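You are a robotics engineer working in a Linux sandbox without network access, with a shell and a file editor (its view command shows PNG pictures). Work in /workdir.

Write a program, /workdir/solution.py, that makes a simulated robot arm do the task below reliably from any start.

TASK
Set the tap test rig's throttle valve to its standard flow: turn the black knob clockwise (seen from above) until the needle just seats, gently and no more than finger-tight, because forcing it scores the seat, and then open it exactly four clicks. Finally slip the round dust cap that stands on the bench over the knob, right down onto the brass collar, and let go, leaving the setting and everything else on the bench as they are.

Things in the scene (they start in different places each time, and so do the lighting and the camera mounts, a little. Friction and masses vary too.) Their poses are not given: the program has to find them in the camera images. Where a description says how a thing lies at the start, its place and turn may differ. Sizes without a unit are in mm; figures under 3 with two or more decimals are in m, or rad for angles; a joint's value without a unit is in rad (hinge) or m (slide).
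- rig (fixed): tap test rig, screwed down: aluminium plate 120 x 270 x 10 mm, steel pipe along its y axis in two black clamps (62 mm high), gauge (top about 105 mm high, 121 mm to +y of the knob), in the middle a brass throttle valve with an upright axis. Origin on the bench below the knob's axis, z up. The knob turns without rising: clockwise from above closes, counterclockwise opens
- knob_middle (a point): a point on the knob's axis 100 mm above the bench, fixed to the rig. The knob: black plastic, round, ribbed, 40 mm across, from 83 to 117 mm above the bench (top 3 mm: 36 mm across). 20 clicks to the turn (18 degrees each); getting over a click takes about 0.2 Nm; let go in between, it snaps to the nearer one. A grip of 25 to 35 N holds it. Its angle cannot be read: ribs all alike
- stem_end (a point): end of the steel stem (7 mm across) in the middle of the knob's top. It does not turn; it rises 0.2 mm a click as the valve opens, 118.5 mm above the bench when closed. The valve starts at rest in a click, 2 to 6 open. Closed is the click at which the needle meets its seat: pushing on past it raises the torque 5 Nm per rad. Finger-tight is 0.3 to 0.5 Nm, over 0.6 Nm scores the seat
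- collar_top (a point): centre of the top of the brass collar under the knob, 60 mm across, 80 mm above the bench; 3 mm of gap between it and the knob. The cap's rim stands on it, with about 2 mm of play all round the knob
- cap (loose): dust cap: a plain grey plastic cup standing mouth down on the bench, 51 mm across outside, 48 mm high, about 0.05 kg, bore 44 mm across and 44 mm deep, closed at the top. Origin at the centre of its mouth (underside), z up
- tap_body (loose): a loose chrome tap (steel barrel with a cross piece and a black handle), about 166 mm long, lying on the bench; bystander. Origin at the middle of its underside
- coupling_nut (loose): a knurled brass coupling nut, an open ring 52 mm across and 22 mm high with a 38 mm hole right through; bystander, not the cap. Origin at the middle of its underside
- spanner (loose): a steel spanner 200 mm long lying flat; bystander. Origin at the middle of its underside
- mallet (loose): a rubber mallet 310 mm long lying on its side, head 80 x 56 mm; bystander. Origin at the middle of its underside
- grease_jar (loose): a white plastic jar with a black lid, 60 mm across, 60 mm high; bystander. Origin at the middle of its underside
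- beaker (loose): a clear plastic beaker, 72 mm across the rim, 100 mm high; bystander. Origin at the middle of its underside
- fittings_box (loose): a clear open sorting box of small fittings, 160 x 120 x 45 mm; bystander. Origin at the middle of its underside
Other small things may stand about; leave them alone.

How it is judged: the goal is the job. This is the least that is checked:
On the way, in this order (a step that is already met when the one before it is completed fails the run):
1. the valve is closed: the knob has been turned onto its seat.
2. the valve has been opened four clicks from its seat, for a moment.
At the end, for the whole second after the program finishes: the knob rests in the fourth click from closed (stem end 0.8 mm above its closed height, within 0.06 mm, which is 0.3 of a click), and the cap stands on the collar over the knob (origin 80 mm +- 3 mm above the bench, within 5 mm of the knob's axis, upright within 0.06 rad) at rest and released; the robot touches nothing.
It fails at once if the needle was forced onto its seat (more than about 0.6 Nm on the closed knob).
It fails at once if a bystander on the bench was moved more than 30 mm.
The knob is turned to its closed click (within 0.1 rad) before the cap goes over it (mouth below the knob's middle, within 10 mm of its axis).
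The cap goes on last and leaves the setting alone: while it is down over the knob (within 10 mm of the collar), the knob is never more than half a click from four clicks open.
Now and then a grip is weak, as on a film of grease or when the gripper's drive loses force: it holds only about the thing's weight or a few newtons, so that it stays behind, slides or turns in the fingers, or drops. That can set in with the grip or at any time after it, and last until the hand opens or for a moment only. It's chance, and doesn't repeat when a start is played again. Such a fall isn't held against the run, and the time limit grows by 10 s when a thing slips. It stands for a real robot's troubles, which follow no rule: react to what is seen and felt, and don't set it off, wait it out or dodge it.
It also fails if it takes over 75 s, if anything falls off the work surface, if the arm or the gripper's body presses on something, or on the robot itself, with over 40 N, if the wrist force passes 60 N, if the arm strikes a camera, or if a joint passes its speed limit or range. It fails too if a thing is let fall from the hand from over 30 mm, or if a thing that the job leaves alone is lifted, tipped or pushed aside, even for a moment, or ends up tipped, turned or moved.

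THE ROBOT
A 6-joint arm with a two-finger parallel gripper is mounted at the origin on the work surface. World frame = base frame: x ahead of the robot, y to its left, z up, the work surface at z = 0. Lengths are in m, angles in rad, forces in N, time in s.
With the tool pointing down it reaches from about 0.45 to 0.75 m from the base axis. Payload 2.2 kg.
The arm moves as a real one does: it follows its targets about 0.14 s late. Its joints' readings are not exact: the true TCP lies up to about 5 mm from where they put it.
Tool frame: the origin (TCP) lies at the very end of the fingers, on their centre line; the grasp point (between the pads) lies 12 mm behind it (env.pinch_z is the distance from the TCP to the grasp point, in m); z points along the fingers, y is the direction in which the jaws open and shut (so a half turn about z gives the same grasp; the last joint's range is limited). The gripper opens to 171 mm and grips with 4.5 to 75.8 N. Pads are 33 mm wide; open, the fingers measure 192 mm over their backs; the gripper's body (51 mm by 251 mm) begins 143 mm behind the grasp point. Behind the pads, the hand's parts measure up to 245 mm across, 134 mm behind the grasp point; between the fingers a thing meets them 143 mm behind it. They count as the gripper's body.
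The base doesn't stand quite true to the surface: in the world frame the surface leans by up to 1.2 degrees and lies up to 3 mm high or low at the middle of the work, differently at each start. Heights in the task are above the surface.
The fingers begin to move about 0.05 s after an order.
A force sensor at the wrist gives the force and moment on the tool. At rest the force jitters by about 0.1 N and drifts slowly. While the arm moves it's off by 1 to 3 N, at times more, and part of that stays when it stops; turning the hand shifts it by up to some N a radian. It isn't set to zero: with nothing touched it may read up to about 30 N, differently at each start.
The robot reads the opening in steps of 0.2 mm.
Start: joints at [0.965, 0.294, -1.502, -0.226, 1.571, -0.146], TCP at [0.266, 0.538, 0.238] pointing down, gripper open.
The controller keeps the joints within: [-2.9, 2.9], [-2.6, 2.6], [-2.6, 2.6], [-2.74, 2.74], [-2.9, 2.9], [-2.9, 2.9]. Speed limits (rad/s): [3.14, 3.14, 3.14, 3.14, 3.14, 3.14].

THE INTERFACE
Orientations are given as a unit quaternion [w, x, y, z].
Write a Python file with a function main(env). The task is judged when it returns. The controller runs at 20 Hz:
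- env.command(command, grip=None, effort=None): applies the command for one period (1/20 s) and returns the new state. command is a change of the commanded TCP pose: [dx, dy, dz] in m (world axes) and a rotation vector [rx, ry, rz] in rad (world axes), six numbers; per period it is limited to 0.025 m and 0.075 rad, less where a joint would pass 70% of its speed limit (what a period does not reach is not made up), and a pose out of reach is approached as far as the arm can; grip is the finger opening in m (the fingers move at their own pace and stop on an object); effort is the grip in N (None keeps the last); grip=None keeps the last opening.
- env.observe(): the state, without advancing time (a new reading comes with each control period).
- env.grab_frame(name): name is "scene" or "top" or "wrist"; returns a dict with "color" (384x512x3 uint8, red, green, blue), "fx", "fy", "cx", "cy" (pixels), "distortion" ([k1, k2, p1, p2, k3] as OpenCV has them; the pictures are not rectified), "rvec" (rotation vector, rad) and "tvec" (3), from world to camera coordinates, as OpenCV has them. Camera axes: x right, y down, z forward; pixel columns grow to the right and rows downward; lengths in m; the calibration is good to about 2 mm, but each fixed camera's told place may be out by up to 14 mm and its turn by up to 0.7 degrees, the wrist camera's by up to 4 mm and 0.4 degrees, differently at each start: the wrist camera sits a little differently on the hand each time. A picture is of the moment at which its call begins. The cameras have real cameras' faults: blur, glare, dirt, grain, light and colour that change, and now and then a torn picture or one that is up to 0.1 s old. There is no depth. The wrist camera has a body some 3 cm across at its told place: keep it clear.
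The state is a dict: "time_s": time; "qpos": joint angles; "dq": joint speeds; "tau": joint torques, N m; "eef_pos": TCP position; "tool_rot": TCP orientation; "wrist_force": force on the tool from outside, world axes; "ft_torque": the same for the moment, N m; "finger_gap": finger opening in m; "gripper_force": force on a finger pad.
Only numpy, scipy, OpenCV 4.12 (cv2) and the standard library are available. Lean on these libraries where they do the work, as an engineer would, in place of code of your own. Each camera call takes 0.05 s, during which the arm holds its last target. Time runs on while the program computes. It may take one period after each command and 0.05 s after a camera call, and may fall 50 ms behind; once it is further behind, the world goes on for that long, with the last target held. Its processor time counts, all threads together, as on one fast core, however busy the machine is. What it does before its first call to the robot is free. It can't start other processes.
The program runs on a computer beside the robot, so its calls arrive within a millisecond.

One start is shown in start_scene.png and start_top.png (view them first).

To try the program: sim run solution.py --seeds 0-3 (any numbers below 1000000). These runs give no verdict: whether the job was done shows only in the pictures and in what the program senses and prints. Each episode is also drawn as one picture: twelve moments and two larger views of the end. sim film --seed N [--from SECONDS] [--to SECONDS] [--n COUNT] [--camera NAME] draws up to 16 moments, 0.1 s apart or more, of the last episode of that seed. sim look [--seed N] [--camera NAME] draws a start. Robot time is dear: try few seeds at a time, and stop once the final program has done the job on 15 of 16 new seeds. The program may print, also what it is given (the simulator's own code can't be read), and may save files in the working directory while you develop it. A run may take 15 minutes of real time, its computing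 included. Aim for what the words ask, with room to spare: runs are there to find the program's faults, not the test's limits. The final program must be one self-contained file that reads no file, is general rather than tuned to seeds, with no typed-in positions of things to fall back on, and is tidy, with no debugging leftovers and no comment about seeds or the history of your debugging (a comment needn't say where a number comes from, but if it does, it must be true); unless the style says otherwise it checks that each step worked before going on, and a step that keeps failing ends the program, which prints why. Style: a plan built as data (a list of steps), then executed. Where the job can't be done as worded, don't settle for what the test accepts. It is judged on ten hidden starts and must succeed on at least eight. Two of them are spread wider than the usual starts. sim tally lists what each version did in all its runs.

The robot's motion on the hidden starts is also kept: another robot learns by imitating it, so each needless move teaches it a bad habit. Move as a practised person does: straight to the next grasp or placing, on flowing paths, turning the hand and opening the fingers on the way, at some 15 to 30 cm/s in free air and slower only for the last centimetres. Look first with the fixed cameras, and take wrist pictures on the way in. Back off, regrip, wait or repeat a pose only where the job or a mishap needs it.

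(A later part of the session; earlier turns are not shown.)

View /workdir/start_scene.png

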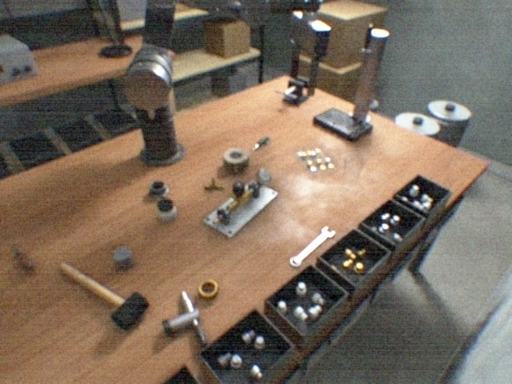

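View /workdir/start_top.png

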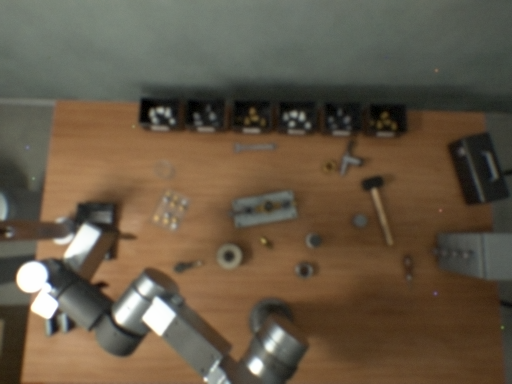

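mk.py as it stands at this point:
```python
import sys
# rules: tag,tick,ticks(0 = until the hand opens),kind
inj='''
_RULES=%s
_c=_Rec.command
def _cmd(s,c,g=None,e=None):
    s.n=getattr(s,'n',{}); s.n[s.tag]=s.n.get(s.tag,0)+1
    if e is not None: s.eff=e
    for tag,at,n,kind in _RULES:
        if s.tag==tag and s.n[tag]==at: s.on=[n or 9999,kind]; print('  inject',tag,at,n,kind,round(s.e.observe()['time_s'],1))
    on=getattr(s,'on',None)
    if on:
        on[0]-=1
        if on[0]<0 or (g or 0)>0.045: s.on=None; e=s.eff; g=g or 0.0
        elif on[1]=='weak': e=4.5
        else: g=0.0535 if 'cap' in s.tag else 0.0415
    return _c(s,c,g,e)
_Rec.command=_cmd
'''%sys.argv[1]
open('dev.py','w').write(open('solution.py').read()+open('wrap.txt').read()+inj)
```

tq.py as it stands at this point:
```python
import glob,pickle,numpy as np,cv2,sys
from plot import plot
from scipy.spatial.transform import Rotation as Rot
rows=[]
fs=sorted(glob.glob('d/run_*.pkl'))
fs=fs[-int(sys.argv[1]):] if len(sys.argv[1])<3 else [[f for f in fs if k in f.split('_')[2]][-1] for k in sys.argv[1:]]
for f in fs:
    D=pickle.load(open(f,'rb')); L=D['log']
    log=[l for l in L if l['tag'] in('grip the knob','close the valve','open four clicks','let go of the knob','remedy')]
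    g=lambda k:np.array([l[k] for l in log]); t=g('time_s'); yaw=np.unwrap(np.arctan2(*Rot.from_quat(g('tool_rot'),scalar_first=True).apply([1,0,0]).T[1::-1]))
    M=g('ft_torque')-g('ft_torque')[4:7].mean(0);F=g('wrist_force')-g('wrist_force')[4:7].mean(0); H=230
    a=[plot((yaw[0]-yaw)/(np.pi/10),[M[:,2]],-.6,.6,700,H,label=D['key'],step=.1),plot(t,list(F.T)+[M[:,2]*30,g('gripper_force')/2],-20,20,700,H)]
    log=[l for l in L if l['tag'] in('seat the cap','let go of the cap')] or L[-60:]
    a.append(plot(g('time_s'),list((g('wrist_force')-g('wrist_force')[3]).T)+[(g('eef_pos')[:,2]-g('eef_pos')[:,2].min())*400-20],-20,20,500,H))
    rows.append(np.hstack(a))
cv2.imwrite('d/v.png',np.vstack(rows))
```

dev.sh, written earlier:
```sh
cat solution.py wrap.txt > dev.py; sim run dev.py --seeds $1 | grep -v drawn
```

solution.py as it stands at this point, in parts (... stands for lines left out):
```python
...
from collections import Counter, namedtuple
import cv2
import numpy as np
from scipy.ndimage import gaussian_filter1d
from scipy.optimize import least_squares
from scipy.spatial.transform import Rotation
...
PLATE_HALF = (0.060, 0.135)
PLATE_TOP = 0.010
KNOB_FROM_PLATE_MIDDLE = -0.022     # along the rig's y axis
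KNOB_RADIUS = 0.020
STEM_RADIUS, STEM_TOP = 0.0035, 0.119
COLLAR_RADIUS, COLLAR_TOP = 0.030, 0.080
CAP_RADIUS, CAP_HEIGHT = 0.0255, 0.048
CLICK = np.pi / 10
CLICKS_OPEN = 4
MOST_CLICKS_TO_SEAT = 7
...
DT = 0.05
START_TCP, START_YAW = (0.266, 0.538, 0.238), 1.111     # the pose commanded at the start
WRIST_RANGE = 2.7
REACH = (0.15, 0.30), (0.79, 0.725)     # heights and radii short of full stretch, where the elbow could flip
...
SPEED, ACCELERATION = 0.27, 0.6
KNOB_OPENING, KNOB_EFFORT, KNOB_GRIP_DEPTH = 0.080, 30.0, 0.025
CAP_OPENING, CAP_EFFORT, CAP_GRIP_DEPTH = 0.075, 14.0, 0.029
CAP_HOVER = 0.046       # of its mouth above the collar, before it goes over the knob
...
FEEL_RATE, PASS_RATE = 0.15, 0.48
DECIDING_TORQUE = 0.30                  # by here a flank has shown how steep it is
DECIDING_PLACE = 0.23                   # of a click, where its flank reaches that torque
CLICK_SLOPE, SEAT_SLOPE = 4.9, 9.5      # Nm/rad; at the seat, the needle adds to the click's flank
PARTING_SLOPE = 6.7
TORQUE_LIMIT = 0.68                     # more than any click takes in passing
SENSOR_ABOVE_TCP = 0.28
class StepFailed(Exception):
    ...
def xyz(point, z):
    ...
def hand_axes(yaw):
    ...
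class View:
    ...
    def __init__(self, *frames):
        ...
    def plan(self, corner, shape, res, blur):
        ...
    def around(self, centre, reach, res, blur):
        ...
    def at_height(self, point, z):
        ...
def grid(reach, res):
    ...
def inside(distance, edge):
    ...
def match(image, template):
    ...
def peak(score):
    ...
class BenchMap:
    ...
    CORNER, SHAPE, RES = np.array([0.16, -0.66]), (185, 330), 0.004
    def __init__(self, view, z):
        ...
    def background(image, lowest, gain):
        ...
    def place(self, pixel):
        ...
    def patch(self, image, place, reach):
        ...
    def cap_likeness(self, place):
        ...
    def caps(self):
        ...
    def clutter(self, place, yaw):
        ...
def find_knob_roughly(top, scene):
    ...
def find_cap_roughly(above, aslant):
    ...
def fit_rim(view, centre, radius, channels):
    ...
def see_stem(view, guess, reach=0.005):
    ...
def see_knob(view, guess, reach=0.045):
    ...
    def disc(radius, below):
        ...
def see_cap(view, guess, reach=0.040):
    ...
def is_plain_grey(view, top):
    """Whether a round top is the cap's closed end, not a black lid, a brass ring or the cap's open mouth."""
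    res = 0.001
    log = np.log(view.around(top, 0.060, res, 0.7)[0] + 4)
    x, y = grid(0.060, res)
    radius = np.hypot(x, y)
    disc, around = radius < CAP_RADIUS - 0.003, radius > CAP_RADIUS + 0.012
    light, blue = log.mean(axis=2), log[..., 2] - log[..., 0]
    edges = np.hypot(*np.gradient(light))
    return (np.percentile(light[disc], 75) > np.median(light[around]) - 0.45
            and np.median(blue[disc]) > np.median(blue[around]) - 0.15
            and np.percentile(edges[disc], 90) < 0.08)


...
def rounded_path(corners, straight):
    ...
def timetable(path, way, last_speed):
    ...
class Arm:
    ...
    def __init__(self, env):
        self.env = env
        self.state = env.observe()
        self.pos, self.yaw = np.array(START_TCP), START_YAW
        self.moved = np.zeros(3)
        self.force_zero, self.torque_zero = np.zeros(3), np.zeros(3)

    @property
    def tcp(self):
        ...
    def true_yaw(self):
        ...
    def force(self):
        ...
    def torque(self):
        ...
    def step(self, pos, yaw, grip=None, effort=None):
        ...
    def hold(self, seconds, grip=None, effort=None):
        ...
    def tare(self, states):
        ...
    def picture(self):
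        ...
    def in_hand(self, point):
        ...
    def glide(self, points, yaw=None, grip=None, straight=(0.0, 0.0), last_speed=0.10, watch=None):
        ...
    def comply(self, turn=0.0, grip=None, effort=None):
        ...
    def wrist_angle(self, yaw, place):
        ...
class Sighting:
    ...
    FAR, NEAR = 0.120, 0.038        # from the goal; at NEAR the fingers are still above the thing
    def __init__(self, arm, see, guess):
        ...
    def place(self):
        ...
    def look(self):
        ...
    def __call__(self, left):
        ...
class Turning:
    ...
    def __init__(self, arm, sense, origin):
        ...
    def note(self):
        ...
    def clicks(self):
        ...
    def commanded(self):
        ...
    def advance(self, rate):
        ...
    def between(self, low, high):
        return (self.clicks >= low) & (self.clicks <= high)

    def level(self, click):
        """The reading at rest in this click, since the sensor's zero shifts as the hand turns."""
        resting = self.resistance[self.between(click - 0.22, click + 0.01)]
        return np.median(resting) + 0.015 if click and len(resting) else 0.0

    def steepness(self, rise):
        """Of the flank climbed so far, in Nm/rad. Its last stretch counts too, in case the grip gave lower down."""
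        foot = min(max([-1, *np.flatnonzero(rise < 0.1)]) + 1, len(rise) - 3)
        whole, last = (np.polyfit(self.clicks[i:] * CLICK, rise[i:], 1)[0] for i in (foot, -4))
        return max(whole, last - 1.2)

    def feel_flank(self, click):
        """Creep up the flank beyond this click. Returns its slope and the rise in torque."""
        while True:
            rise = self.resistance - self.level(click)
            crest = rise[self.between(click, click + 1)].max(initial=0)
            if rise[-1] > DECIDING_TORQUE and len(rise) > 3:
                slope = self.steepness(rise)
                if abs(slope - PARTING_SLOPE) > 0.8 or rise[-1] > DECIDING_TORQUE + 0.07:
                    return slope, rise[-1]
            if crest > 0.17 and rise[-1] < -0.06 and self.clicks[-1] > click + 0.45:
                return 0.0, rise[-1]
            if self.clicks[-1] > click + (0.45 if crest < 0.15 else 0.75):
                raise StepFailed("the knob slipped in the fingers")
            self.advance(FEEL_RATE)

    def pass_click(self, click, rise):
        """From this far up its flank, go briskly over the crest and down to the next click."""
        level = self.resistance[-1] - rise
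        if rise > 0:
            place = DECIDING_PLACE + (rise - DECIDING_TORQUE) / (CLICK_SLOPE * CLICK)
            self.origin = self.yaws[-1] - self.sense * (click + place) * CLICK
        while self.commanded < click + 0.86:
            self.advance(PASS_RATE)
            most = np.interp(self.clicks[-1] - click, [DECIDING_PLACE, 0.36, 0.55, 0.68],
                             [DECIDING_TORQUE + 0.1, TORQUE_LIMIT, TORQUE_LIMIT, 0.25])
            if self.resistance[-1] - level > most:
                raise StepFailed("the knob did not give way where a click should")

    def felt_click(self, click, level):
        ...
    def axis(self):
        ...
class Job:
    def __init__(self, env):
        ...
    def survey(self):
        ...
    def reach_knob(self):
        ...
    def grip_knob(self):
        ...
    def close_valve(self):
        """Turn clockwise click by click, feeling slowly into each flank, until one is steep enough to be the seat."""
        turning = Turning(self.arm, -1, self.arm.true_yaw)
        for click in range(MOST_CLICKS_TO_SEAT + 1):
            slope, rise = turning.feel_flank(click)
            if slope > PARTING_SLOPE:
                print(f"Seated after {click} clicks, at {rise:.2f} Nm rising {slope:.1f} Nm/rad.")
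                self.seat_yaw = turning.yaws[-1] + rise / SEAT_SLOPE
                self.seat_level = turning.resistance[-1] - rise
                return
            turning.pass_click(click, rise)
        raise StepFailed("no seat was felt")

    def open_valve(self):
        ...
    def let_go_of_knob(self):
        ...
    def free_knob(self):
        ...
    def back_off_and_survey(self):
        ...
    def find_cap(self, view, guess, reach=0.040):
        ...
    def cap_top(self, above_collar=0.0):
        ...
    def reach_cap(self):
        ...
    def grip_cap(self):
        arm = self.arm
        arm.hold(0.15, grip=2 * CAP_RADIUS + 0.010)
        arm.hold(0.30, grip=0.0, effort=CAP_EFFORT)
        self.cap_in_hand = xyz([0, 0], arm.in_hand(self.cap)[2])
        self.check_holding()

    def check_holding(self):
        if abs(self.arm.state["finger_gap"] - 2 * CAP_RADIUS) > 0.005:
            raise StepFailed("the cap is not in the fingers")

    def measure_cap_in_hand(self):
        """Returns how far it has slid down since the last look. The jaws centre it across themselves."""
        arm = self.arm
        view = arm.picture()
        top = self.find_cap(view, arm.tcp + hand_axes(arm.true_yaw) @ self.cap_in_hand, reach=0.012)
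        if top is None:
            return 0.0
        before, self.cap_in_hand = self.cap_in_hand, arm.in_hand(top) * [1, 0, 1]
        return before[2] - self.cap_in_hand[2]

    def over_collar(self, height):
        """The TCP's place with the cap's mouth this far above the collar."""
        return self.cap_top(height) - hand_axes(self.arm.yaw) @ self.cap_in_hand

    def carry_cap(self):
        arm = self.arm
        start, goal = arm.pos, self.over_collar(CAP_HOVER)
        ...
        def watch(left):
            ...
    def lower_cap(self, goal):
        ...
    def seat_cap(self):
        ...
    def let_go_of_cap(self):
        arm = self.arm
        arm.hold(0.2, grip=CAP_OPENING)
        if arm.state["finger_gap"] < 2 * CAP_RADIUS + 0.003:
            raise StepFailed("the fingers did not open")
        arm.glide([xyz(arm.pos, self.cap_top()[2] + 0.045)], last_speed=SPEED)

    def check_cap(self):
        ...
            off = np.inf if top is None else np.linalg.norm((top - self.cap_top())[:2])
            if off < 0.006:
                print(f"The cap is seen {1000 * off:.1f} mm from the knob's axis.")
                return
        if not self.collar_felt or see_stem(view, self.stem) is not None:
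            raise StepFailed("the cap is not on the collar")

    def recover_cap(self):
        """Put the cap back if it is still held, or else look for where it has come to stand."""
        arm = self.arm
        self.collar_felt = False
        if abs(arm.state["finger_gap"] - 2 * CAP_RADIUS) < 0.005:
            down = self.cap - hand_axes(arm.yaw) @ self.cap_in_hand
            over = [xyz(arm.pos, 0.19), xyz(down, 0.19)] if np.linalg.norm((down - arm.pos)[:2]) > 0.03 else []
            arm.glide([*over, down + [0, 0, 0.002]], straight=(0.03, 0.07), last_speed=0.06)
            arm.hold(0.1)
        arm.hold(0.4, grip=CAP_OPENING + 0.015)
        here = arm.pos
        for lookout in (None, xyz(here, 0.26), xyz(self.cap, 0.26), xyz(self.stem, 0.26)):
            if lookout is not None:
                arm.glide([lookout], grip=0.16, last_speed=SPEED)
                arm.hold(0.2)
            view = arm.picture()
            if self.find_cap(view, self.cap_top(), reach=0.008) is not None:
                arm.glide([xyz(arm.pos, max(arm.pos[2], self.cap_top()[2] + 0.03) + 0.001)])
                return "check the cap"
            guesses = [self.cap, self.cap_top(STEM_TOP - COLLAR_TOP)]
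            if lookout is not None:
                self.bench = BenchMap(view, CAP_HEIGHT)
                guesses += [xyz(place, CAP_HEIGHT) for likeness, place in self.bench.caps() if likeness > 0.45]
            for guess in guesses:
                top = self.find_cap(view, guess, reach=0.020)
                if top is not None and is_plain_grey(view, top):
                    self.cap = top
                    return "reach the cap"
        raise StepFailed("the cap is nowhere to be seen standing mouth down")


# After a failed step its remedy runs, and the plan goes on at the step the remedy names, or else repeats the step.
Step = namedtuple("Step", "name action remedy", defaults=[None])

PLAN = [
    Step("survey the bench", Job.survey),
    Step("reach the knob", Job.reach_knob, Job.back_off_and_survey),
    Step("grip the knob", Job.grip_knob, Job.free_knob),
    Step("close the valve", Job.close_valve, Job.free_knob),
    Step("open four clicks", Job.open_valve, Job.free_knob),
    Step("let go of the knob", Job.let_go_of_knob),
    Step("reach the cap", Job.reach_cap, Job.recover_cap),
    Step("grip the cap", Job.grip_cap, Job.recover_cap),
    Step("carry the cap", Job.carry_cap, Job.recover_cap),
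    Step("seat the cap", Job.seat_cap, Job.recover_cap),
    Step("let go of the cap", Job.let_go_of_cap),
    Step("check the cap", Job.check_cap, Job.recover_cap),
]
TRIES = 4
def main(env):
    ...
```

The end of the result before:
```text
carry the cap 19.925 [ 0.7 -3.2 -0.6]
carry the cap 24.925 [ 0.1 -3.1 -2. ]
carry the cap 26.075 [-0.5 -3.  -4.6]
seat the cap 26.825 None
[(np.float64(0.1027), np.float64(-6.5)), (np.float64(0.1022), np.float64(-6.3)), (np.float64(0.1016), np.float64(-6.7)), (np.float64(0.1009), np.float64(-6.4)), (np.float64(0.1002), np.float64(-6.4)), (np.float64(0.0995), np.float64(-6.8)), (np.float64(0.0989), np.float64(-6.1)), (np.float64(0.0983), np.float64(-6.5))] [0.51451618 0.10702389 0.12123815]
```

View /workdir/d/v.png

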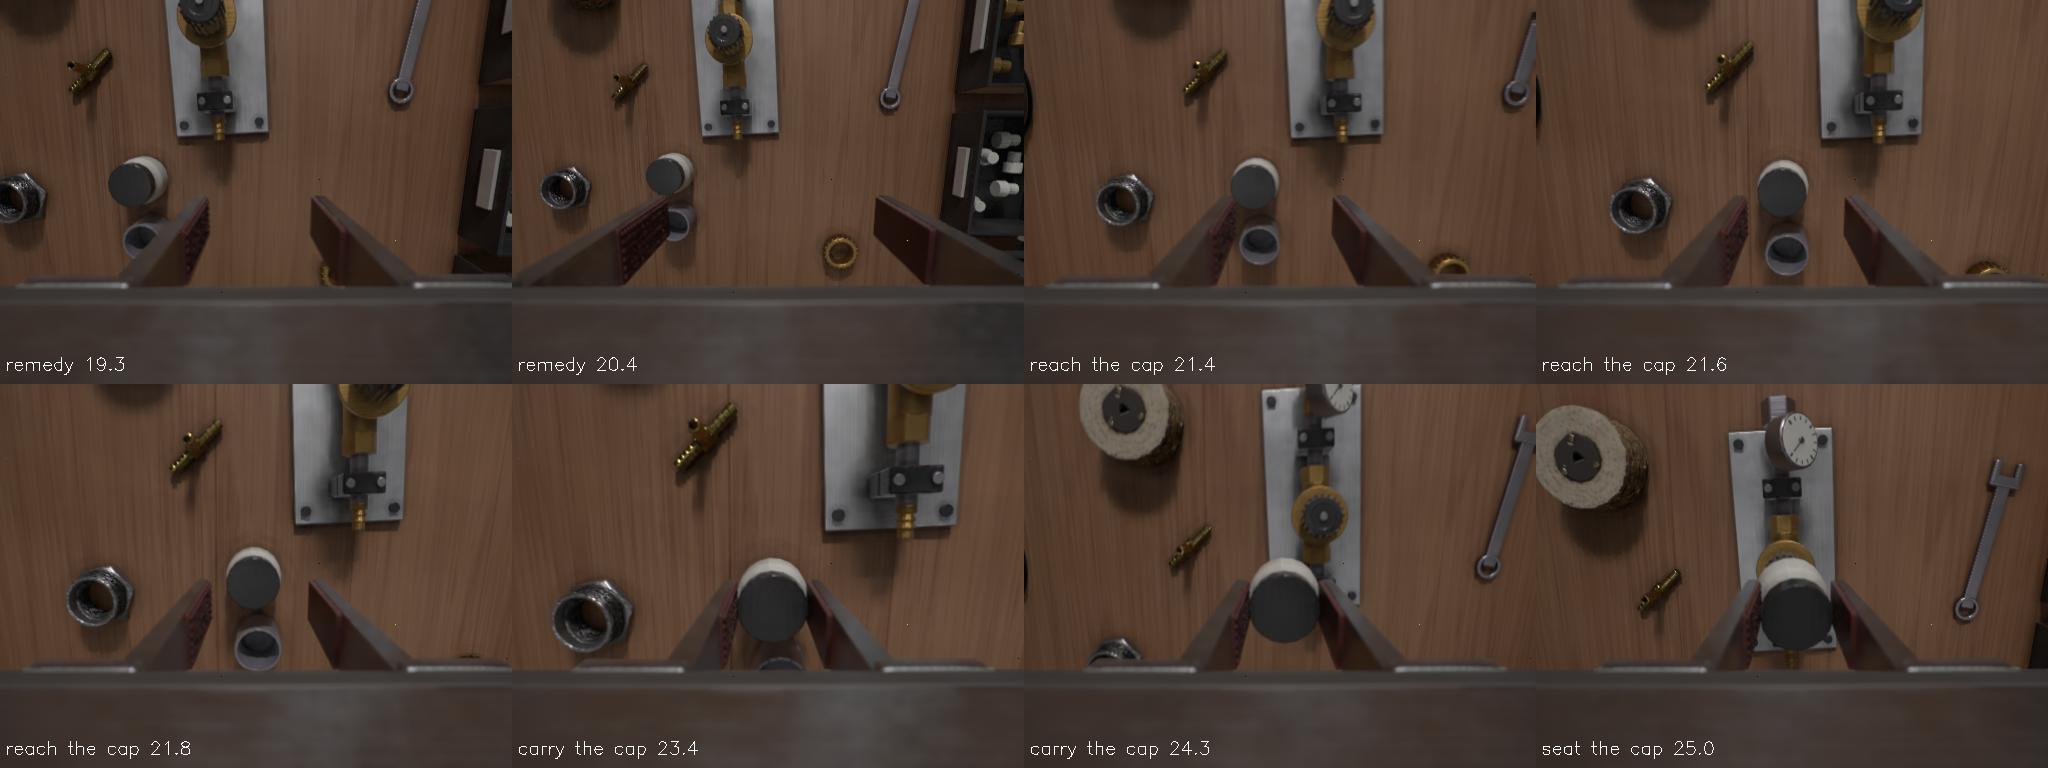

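```bash
cd /workdir; cat > v16.py <<'E'
import glob,pickle,numpy as np,cv2
from solution import *
np.set_printoptions(precision=2,suppress=True,linewidth=160)
def st(view,top):
    res=.001; log=np.log(view.around(top,.06,res,.7)[0]+4); x,y=grid(.06,res); r=np.hypot(x,y)
    disc,around=r<CAP_RADIUS-.003,r>CAP_RADIUS+.012; light,blue=log.mean(2),log[...,2]-log[...,0]
    wood=around&(blue<np.percentile(blue[around],50))
    return [np.percentile(light[disc],75)-np.percentile(light[around],60),np.percentile(light[disc],75)-np.percentile(light[wood],75),np.median(blue[disc])-np.median(blue[around]),np.percentile(np.hypot(*np.gradient(light))[disc],90),top[2]*1000]
fs=sorted(glob.glob('d/run_*.pkl')); C=[];O=[]
for f in fs[4:-1]:
    D=pickle.load(open(f,'rb')); J=D['job']
    for n,fr,s,tag in D['pics']:
        if tag in('reach the cap',):
            v=View(fr)
            for l,p in BenchMap(v,.048).caps():
                if l<.2: continue
                t=see_cap(v,xyz(p,.048),.02)
                if t is None or abs(t[2]-.048)>.022: continue
                (C if np.linalg.norm(t[:2]-J['cap'][:2])<.04 else O).append(st(v,t)+[l,t[0],t[1]])
print(len(C));print(np.percentile(C,[0,5,50,95,100],axis=0));print(np.array(O))
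D=pickle.load(open(fs[-1],'rb')); print('jar')
for n,fr,s,tag in D['pics'][:22]:
    if tag in('reach the cap','remedy') and s['time_s']>19:
        v=View(fr)
        for g in ([.392,-.111,.048],[.385,-.18,.048]):
            t=see_cap(v,np.array(g),.025)
            if t is not None: print(np.array(st(v,t)),t)
D=pickle.load(open(fs[-2],'rb'))
P=[p for p in D['pics'] if p[3] in('carry the cap','seat the cap','check the cap')][-4:]
cv2.imwrite('d/v.png',cv2.resize(np.hstack([p[1]['color'][100:300,130:380,::-1] for p in P]),None,fx=2,fy=2))
for dz in (.028,.02,.012): g=P[-2][2]['eef_pos']+[0,0,dz];p=see_cap(View(P[-2][1]),g,.012);print(dz,None if p is None else (p-P[-2][2]['eef_pos'])*1000)
E
python3 v16.py
```

View /workdir/d/v.png

```text
75
[[-0.03 -0.02  0.36  0.   39.18  0.33  0.38 -0.33]
 [ 0.09  0.07  0.49  0.   39.87  0.55  0.43 -0.33]
 [ 0.15  0.14  0.57  0.01 44.79  0.85  0.53 -0.19]
 [ 0.22  0.2   0.74  0.05 50.62  0.91  0.68 -0.11]
 [ 0.23  0.2   0.8   0.13 51.99  0.93  0.68 -0.09]]
[[-0.54 -0.53  0.56  0.02 55.58  0.34  0.39 -0.11]
 [-0.54 -0.53  0.56  0.02 56.97  0.34  0.39 -0.11]
 [-0.43 -0.46  0.44  0.03 65.08  0.41  0.41 -0.15]
 [-0.18 -0.22  0.28  0.13 63.22  0.23  0.41 -0.15]]
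jar
[-0.42 -0.42  0.53  0.01 61.43] [ 0.39 -0.11  0.06]
[-0.33 -0.34  0.52  0.01 63.53] [ 0.39 -0.11  0.06]
[-0.28 -0.29  0.51  0.01 68.28] [ 0.39 -0.1   0.07]
[-0.01 -0.08  0.58  0.19 45.06] [ 0.39 -0.18  0.05]
[-0.36 -0.37  0.52  0.01 66.44] [ 0.39 -0.11  0.07]
[-0.02 -0.07  0.57  0.21 43.58] [ 0.39 -0.18  0.04]
[-0.37 -0.38  0.53  0.01 66.34] [ 0.39 -0.1   0.07]
[ 0.01 -0.03  0.54  0.22 46.09] [ 0.39 -0.18  0.05]
0.028 None
0.02 [-0.06 -3.05 24.14]
0.012 [ 0.07 -3.1  24.45]
```

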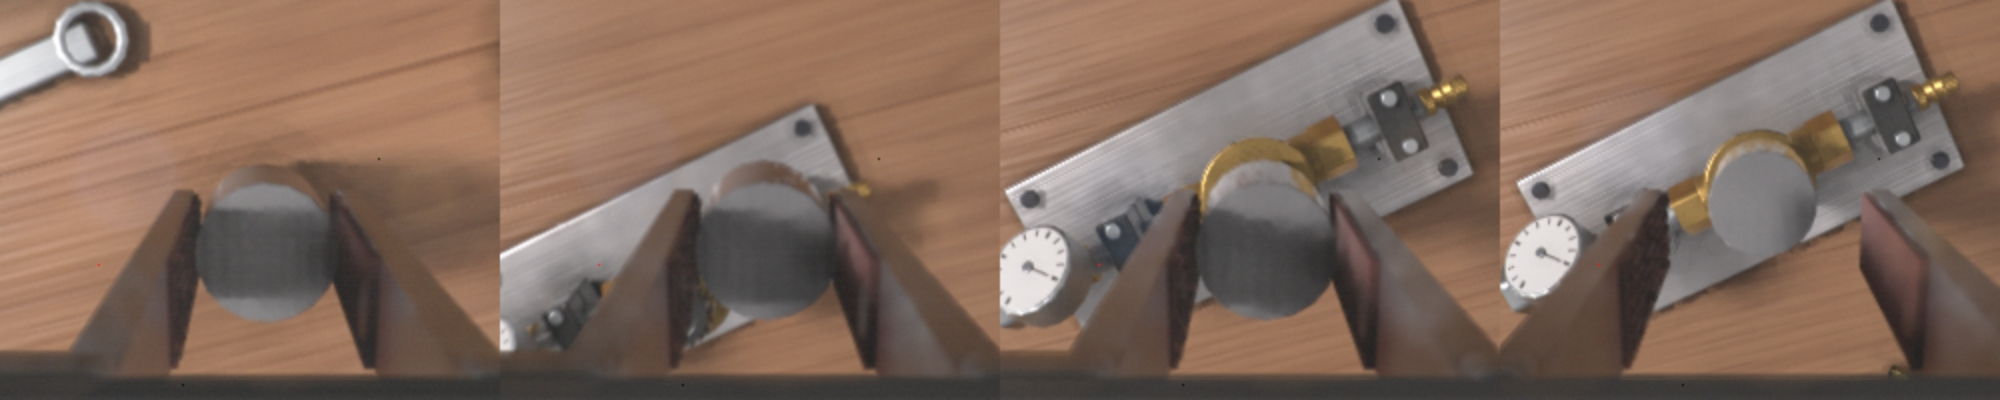

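```bash
cd /workdir; python3 - <<'E'
s=open('solution.py').read()
def between(a,b,new):
    global s
    i=s.index(a); j=s.index(b,i) if b else len(s); s=s[:i]+new+s[j:]
def rep(a,b):
    global s
    assert s.count(a)==1,a; s=s.replace(a,b)
rep("np.median(light[around]) - 0.45","np.percentile(light[around], 60) - 0.12")
rep("np.median(blue[around]) - 0.15","np.median(blue[around]) + 0.1")
between("        top = self.find_cap(view, arm.tcp + hand_axes","\n    def over_collar",'''        expected = arm.tcp + hand_axes(arm.true_yaw) @ self.cap_in_hand
        for slid in (0.0, 0.010, 0.020):
            top = self.find_cap(view, expected - [0, 0, slid], reach=0.012)
            if top is not None:
                self.cap_in_hand = arm.in_hand(top) * [1, 0, 1]
                return expected[2] - top[2]
        return 0.0
''')
between("    def recover_cap","\n\n# After a failed",'''    def cap_on_bench(self, view, guess):
        """The cap standing mouth down near the guess, and not some other round thing; or None."""
        top = self.find_cap(view, xyz(guess, CAP_HEIGHT), reach=0.020)
        highest = self.stem[2] - STEM_TOP + CAP_HEIGHT + 0.007
        return top if top is not None and top[2] < highest and is_plain_grey(view, top) else None

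    def put_cap_back(self):
        arm = self.arm
        down = self.cap - hand_axes(arm.yaw) @ self.cap_in_hand
        over = [xyz(arm.pos, 0.19), xyz(down, 0.19)] if np.linalg.norm((down - arm.pos)[:2]) > 0.03 else []
        arm.glide([*over, down + [0, 0, 0.002]], straight=(0.03, 0.07), last_speed=0.06)
        arm.hold(0.1)

    def recover_cap(self):
        """Put the cap back if it is still held, and look for where it has come to stand."""
        arm = self.arm
        self.collar_felt = False
        if self.holding():
            self.put_cap_back()
        arm.hold(0.4, grip=CAP_OPENING + 0.015)
        for lookout in (None, arm.pos, self.cap, self.stem):
            if lookout is not None:
                arm.glide([xyz(lookout, 0.26)], grip=0.16, last_speed=SPEED)
                arm.hold(0.2)
            view = arm.picture()
            if self.find_cap(view, self.cap_top(), reach=0.008) is not None:
                self.withdraw()
                return "check the cap"
            found = [self.find_cap(view, self.cap_top(STEM_TOP - COLLAR_TOP), reach=0.015),
                     self.cap_on_bench(view, self.cap)]
            if lookout is not None:
                self.bench = BenchMap(view, CAP_HEIGHT)
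                found += [self.cap_on_bench(view, place) for likeness, place in self.bench.caps() if likeness > 0.45]
            for top in found:
                if top is not None:
                    self.cap = top
                    return "reach the cap"
        raise StepFailed("the cap is nowhere to be seen standing mouth down")
''')
rep('''    def check_holding(self):
        if abs(self.arm.state["finger_gap"] - 2 * CAP_RADIUS) > 0.005:
''','''    def holding(self):
        return abs(self.arm.state["finger_gap"] - 2 * CAP_RADIUS) < 0.005

    def check_holding(self):
        if not self.holding():
''')
rep('''        arm.glide([xyz(arm.pos, self.cap_top()[2] + 0.045)], last_speed=SPEED)
''','''        self.withdraw()

    def withdraw(self):
        clear = self.cap_top()[2] + 0.045
        if self.arm.pos[2] < clear:
            self.arm.glide([xyz(self.arm.pos, clear)], last_speed=SPEED)
''')
open('solution.py','w').write(s)
E
r(){ python3 mk.py "$2"; sim run dev.py --seeds $1 | grep -v drawn; }
r 3 "[('close the valve',46,0,'weak'),('carry the cap',24,5,'open')]"
r 9 "[('carry the cap',12,5,'open')]"
python3 -m pyflakes solution.py 2>&1 | head; awk 'length>120' solution.py; sed -n '1,50p' solution.py
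```

```text
seed 3: ran (26.07 s, 0.12 s of it while the program computed)
  peaks (forces smoothed over 0.04 s; joint_speed as a share of its limit): {'wrist_N': 10.4, 'joint_speed': 0.3}
  printed:
      inject close the valve 46 0 weak 6.9
    8.9 s, close the valve: the knob slipped in the fingers
    Seated after 0 clicks, at 0.35 Nm rising 9.2 Nm/rad.
      inject carry the cap 24 5 open 18.5
    18.9 s, carry the cap: the cap is not in the fingers
    Stopped: the cap is nowhere to be seen standing mouth down.
    key 44431 camerr [ 1.  -0.6  0. ] stem [0.4825 0.0703 0.117 ] cap [ 0.605 -0.331  0.043]
1 run
seed 9: ran (29.63 s, 0.13 s of it while the program computed)
  peaks (forces smoothed over 0.04 s; joint_speed as a share of its limit): {'wrist_N': 18.04, 'joint_speed': 0.25}
  printed:
    Seated after 5 clicks, at 0.36 Nm rising 9.6 Nm/rad.
      inject carry the cap 12 5 open 18.1
    18.5 s, carry the cap: the cap is not in the fingers
    The cap is seen 1.6 mm from the knob's axis.
    Done: the valve is four clicks open and the cap is on the collar.
    key 53491 camerr [ 2.6 -2.7  0. ] stem [0.5145 0.1071 0.1204] cap [ 0.682 -0.088  0.046]
1 run
"""Set the throttle valve four clicks open from its seat and put the dust cap over the knob.

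The fixed cameras say roughly where the rig and the cap are, the wrist camera
refines that on the way in, and the wrist sensor feels the clicks, the seat and
the collar. The job is the list PLAN at the end of the file.
"""
from collections import Counter, namedtuple

import cv2
import numpy as np
from scipy.ndimage import gaussian_filter1d
from scipy.optimize import least_squares
from scipy.spatial.transform import Rotation

# The things (m, rad)
PLATE_HALF = (0.060, 0.135)
PLATE_TOP = 0.010
KNOB_FROM_PLATE_MIDDLE = -0.022     # along the rig's y axis
KNOB_RADIUS = 0.020
STEM_RADIUS, STEM_TOP = 0.0035, 0.119
COLLAR_RADIUS, COLLAR_TOP = 0.030, 0.080
CAP_RADIUS, CAP_HEIGHT = 0.0255, 0.048
CLICK = np.pi / 10
CLICKS_OPEN = 4
MOST_CLICKS_TO_SEAT = 7

# The robot
DT = 0.05
START_TCP, START_YAW = (0.266, 0.538, 0.238), 1.111     # the pose commanded at the start
WRIST_RANGE = 2.7
REACH = (0.15, 0.30), (0.79, 0.725)     # heights and radii short of full stretch, where the elbow could flip

# Moving and gripping
SPEED, ACCELERATION = 0.27, 0.6
KNOB_OPENING, KNOB_EFFORT, KNOB_GRIP_DEPTH = 0.080, 30.0, 0.025
CAP_OPENING, CAP_EFFORT, CAP_GRIP_DEPTH = 0.075, 14.0, 0.029
CAP_HOVER = 0.046       # of its mouth above the collar, before it goes over the knob

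# Feeling the valve (Nm, rad/s)
FEEL_RATE, PASS_RATE = 0.15, 0.48
DECIDING_TORQUE = 0.30                  # by here a flank has shown how steep it is
DECIDING_PLACE = 0.23                   # of a click, where its flank reaches that torque
CLICK_SLOPE, SEAT_SLOPE = 4.9, 9.5      # Nm/rad; at the seat, the needle adds to the click's flank
PARTING_SLOPE = 6.7
TORQUE_LIMIT = 0.68                     # more than any click takes in passing

SENSOR_ABOVE_TCP = 0.28


class StepFailed(Exception):
```

```bash
cd /workdir; sim run solution.py --seeds 100-107 | grep -v -e drawn -e printed
```

```text
seed 100: ran (25.84 s, 0.14 s of it while the program computed)
  peaks (forces smoothed over 0.04 s; joint_speed as a share of its limit): {'wrist_N': 9.92, 'joint_speed': 0.25}
    Seated after 5 clicks, at 0.34 Nm rising 10.0 Nm/rad.
    The cap is seen 1.2 mm from the knob's axis.
    Done: the valve is four clicks open and the cap is on the collar.
seed 101: ran (24.22 s, 0.12 s of it while the program computed)
  peaks (forces smoothed over 0.04 s; joint_speed as a share of its limit): {'wrist_N': 10.14, 'joint_speed': 0.29}
    7.6 s, close the valve: the knob did not give way where a click should
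    Seated after 1 clicks, at 0.37 Nm rising 9.6 Nm/rad.
    The cap is seen 1.2 mm from the knob's axis.
    Done: the valve is four clicks open and the cap is on the collar.
seed 102: ran (25.48 s, 0.13 s of it while the program computed)
  peaks (forces smoothed over 0.04 s; joint_speed as a share of its limit): {'wrist_N': 15.4, 'joint_speed': 0.33}
    Seated after 5 clicks, at 0.38 Nm rising 9.5 Nm/rad.
    The cap is seen 1.0 mm from the knob's axis.
    Done: the valve is four clicks open and the cap is on the collar.
seed 103: ran (24.37 s, 0.12 s of it while the program computed)
  peaks (forces smoothed over 0.04 s; joint_speed as a share of its limit): {'wrist_N': 10.61, 'joint_speed': 0.28}
    Seated after 5 clicks, at 0.31 Nm rising 8.7 Nm/rad.
    The cap is seen 1.3 mm from the knob's axis.
    Done: the valve is four clicks open and the cap is on the collar.
seed 104: ran (27.88 s, 0.13 s of it while the program computed)
  peaks (forces smoothed over 0.04 s; joint_speed as a share of its limit): {'wrist_N': 9.25, 'joint_speed': 0.36}
    Seated after 6 clicks, at 0.33 Nm rising 8.9 Nm/rad.
    The cap is seen 0.9 mm from the knob's axis.
    Done: the valve is four clicks open and the cap is on the collar.
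seed 105: ran (26.02 s, 0.12 s of it while the program computed)
  peaks (forces smoothed over 0.04 s; joint_speed as a share of its limit): {'wrist_N': 16.52, 'joint_speed': 0.37}
    Seated after 6 clicks, at 0.34 Nm rising 8.3 Nm/rad.
    The cap is seen 1.1 mm from the knob's axis.
    Done: the valve is four clicks open and the cap is on the collar.
seed 106: ran (25.13 s, 0.13 s of it while the program computed)
  peaks (forces smoothed over 0.04 s; joint_speed as a share of its limit): {'wrist_N': 14.31, 'joint_speed': 0.31}
    Seated after 6 clicks, at 0.31 Nm rising 9.0 Nm/rad.
    The cap is seen 1.2 mm from the knob's axis.
    Done: the valve is four clicks open and the cap is on the collar.
seed 107: ran (24.87 s, 0.12 s of it while the program computed)
  peaks (forces smoothed over 0.04 s; joint_speed as a share of its limit): {'wrist_N': 14.19, 'joint_speed': 0.3}
    Seated after 4 clicks, at 0.33 Nm rising 9.2 Nm/rad.
    The cap is seen 1.4 mm from the knob's axis.
    Done: the valve is four clicks open and the cap is on the collar.
8 run
```

```bash
cd /workdir; cat > ends.py <<'E'
import sys,glob,cv2,numpy as np,os
ims=[]
for s in range(int(sys.argv[1]),int(sys.argv[2])+1):
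    f=max(glob.glob(f'pics/film_*_{s}.png'),key=os.path.getmtime); im=cv2.imread(f)
    a=np.vstack([im[0:225,0:300],im[450:675,900:1200]]); b=im[675:1125,150:450]
    x=np.hstack([a,b]); cv2.putText(x,str(s),(310,440),0,.7,(255,255,255),2); ims.append(x)
cv2.imwrite('d/f.png',np.vstack([np.hstack(ims[i:i+4]) for i in range(0,len(ims),4)]))
E
python3 ends.py 100 107; sh dev.sh 101; python3 - <<'E'
import glob,pickle,numpy as np
from scipy.spatial.transform import Rotation as Rot
np.set_printoptions(precision=2,suppress=True)
D=pickle.load(open(sorted(glob.glob('/workdir/d/run_*.pkl'))[-1],'rb'))
for l in D['log']:
    if 6.3<l['time_s']<7.8: print(l['tag'],round(l['time_s'],2),round(np.arctan2(*Rot.from_quat(l['tool_rot'],scalar_first=True).apply([1,0,0])[1::-1])/(np.pi/10),3),round(l['ft_torque'][2],3),l['gripper_force'].round(1))
E
python3 tq.py 1
```

View /workdir/d/f.png

View /workdir/d/v.png

```text
seed 101: ran (26.37 s, 0.12 s of it while the program computed)
  peaks (forces smoothed over 0.04 s; joint_speed as a share of its limit): {'wrist_N': 7.6, 'joint_speed': 0.38}
  printed:
    7.1 s, close the valve: the knob did not give way where a click should
    10.6 s, close the valve: the knob did not give way where a click should
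    Seated after 0 clicks, at 0.34 Nm rising 10.0 Nm/rad.
    The cap is seen 1.8 mm from the knob's axis.
    Done: the valve is four clicks open and the cap is on the collar.
    key 83329 camerr [-0.8 -1.1  0. ] stem [0.6416 0.0174 0.121 ] cap [ 0.475 -0.283  0.045]
1 run
Traceback (most recent call last):
  File "<stdin>", line 6, in <module>
AttributeError: 'float' object has no attribute 'round'
```

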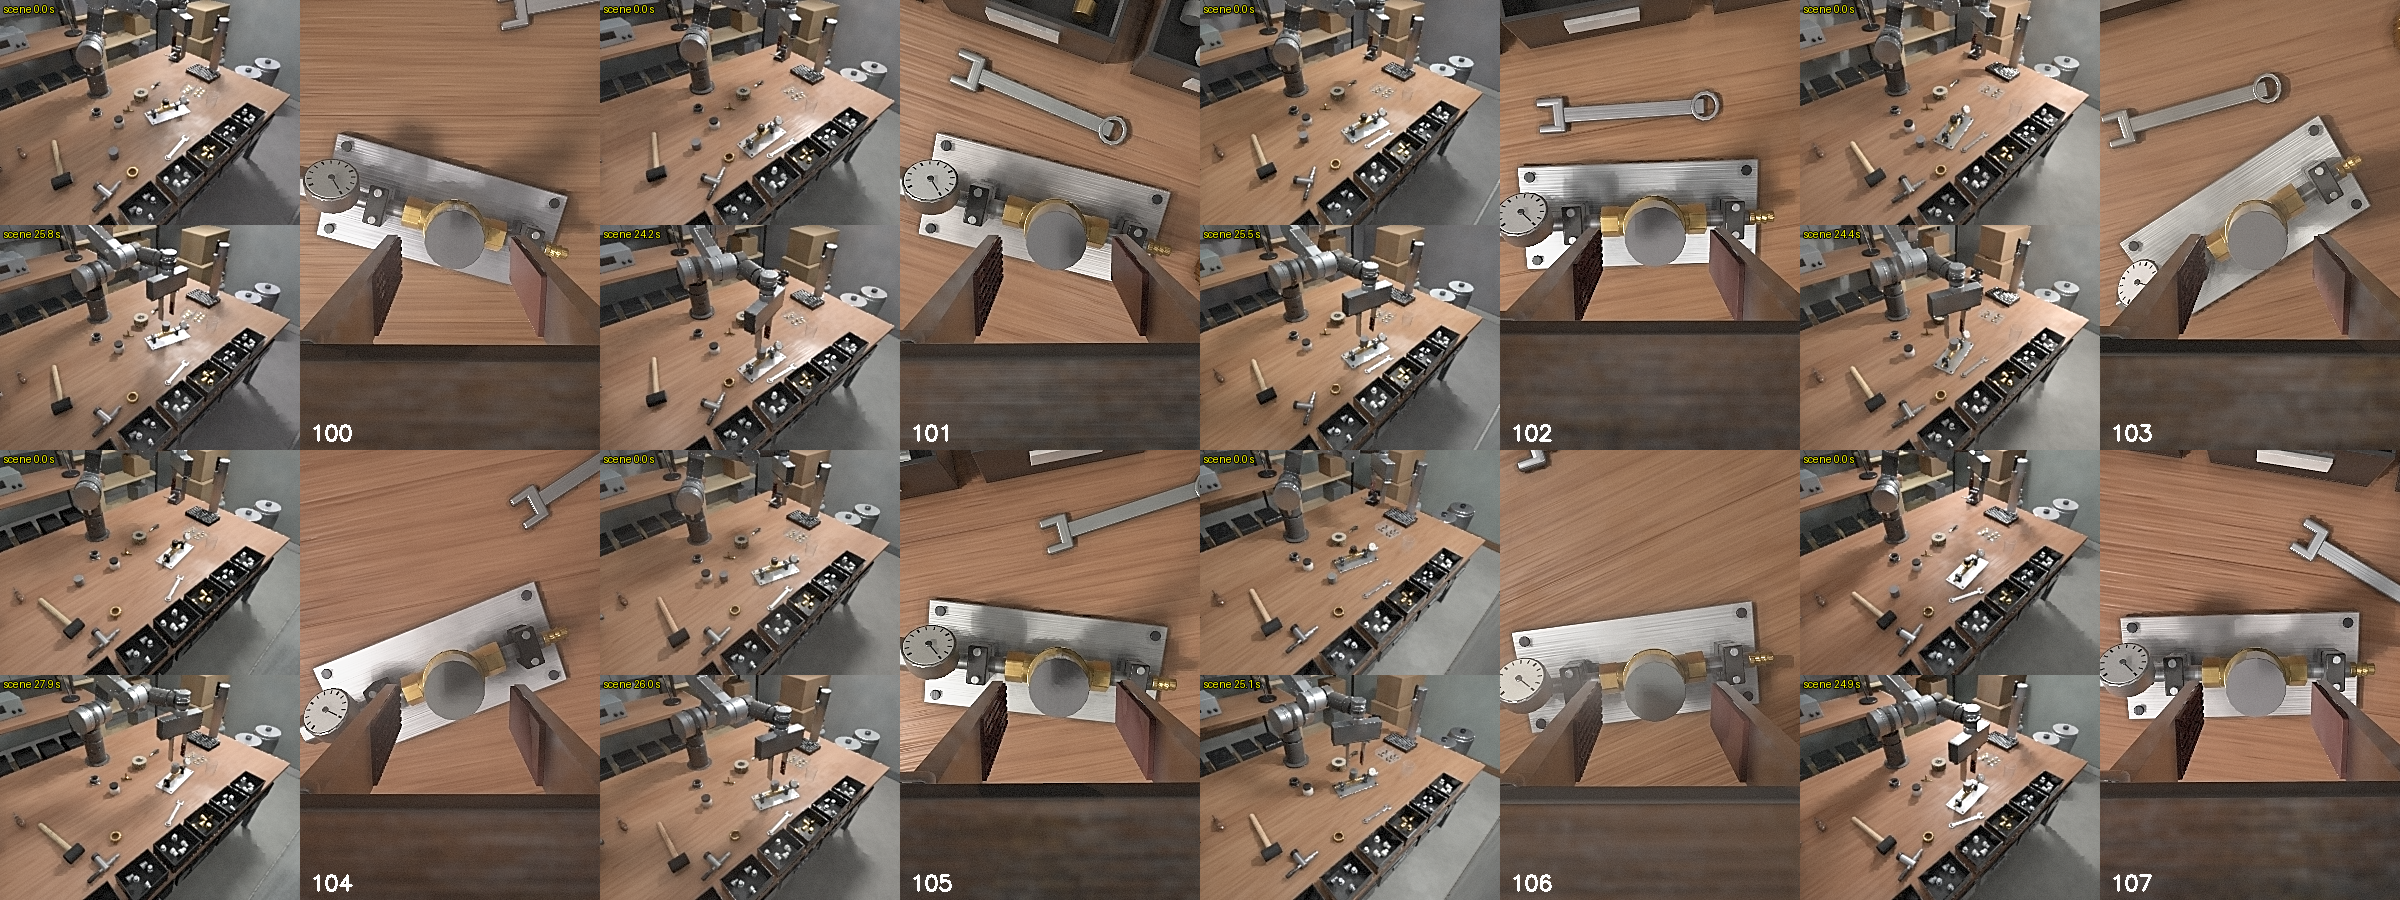

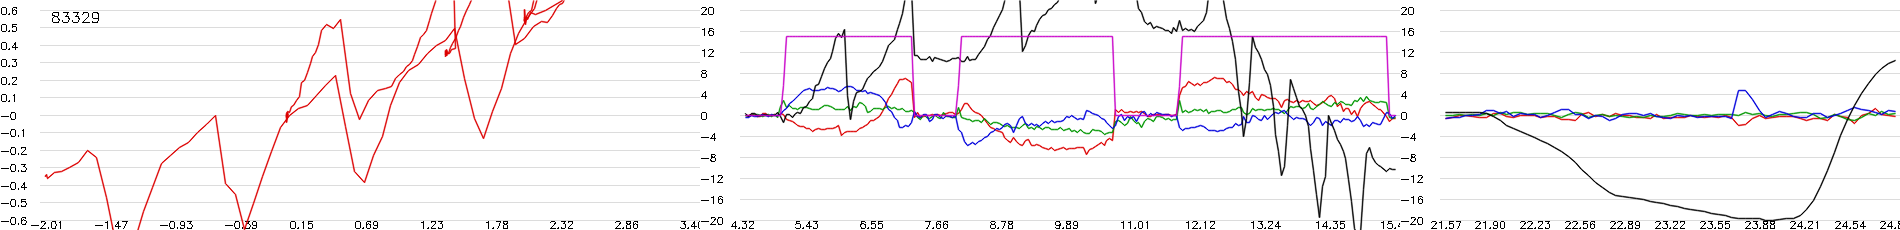

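```bash
cd /workdir; python3 - <<'E'
s=open('solution.py').read()
def rep(a,b):
    global s
    assert s.count(a)==1,a; s=s.replace(a,b)
rep('''        self.force_zero, self.torque_zero = np.zeros(3), np.zeros(3)
''','''        self.force_zero, self.torque_zero = np.zeros(3), np.zeros(3)
        self.torque_drift = 0.0     # of the sensor's zero, in Nm for each click that the hand turns
''')
rep('''    def steepness(self, rise):''','''    def rise(self, click):
        """The resistance over that at rest in this click, with the sensor's drift taken out."""
        level = self.level(click)
        if click:
            self.arm.torque_drift = np.clip(level - self.level(click - 1), -0.3, 0.3)
        return self.resistance - level - self.arm.torque_drift * (self.clicks - click + (0.05 if click else 0))

    def steepness(self, rise):''')
rep("            rise = self.resistance - self.level(click)\n","            rise = self.rise(click)\n")
rep("        level = self.resistance[-1] - rise\n        if rise > 0:","        if rise > 0:")
rep("if self.resistance[-1] - level > most:","if self.rise(click)[-1] > most:")
rep("self.seat_level = turning.resistance[-1] - rise","self.seat_level = turning.level(click)")
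rep('print(f"Seated after {click} clicks, at','print(f"Seat felt at click {click}, at')
open('solution.py','w').write(s)
E
sh dev.sh 101; sh dev.sh 10;  sh dev.sh 112-115;python3 tq.py 6
```

View /workdir/d/v.png

```text
seed 101: ran (24.6 s, 0.1 s of it while the program computed)
  peaks (forces smoothed over 0.04 s; joint_speed as a share of its limit): {'wrist_N': 10.21, 'joint_speed': 0.29}
  printed:
    7.8 s, close the valve: the knob did not give way where a click should
    Seat felt at click 1, at 0.32 Nm rising 9.5 Nm/rad.
    The cap is seen 1.3 mm from the knob's axis.
    Done: the valve is four clicks open and the cap is on the collar.
    key 83329 camerr [-0.9 -1.2  0. ] stem [0.6416 0.0174 0.1209] cap [ 0.475 -0.283  0.045]
1 run
seed 10: ran (23.97 s, 0.12 s of it while the program computed)
  peaks (forces smoothed over 0.04 s; joint_speed as a share of its limit): {'wrist_N': 11.49, 'joint_speed': 0.31}
  printed:
    Seat felt at click 4, at 0.33 Nm rising 9.1 Nm/rad.
    The cap is seen 1.3 mm from the knob's axis.
    Done: the valve is four clicks open and the cap is on the collar.
    key 48518 camerr [0.2 1.4 0. ] stem [0.5671 0.1037 0.1202] cap [ 0.468 -0.223  0.045]
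1 run
seed 112: ran (21.93 s, 0.13 s of it while the program computed)
  peaks (forces smoothed over 0.04 s; joint_speed as a share of its limit): {'wrist_N': 11.2, 'joint_speed': 0.23}
  printed:
    Seat felt at click 2, at 0.39 Nm rising 9.5 Nm/rad.
    The cap is seen 1.2 mm from the knob's axis.
    Done: the valve is four clicks open and the cap is on the collar.
    key 117548 camerr [ 2.9 -3.1  0. ] stem [0.5194 0.2125 0.1165] cap [ 0.592 -0.248  0.047]
seed 113: ran (23.82 s, 0.12 s of it while the program computed)
  peaks (forces smoothed over 0.04 s; joint_speed as a share of its limit): {'wrist_N': 24.39, 'joint_speed': 0.3}
  printed:
    Seat felt at click 4, at 0.34 Nm rising 10.4 Nm/rad.
    The cap is seen 1.4 mm from the knob's axis.
    Done: the valve is four clicks open and the cap is on the collar.
    key 55092 camerr [ 5.2 -1.9  0. ] stem [0.4372 0.0168 0.1223] cap [ 0.652 -0.22   0.047]
seed 114: ran (27.67 s, 0.12 s of it while the program computed)
  peaks (forces smoothed over 0.04 s; joint_speed as a share of its limit): {'wrist_N': 11.34, 'joint_speed': 0.24}
  printed:
    Seat felt at click 6, at 0.37 Nm rising 8.7 Nm/rad.
    The cap is seen 2.2 mm from the knob's axis.
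    Done: the valve is four clicks open and the cap is on the collar.
    key 17098 camerr [-0.5 -1.   0. ] stem [0.517  0.2177 0.1106] cap [ 0.535 -0.342  0.047]
seed 115: ran (22.53 s, 0.13 s of it while the program computed)
  peaks (forces smoothed over 0.04 s; joint_speed as a share of its limit): {'wrist_N': 15.67, 'joint_speed': 0.37}
  printed:
    Seat felt at click 3, at 0.30 Nm rising 9.0 Nm/rad.
    The cap is seen 1.5 mm from the knob's axis.
    Done: the valve is four clicks open and the cap is on the collar.
    key 6405 camerr [ 4.4 -0.7  0. ] stem [0.5658 0.1192 0.1142] cap [ 0.44  -0.15   0.042]
4 run
```

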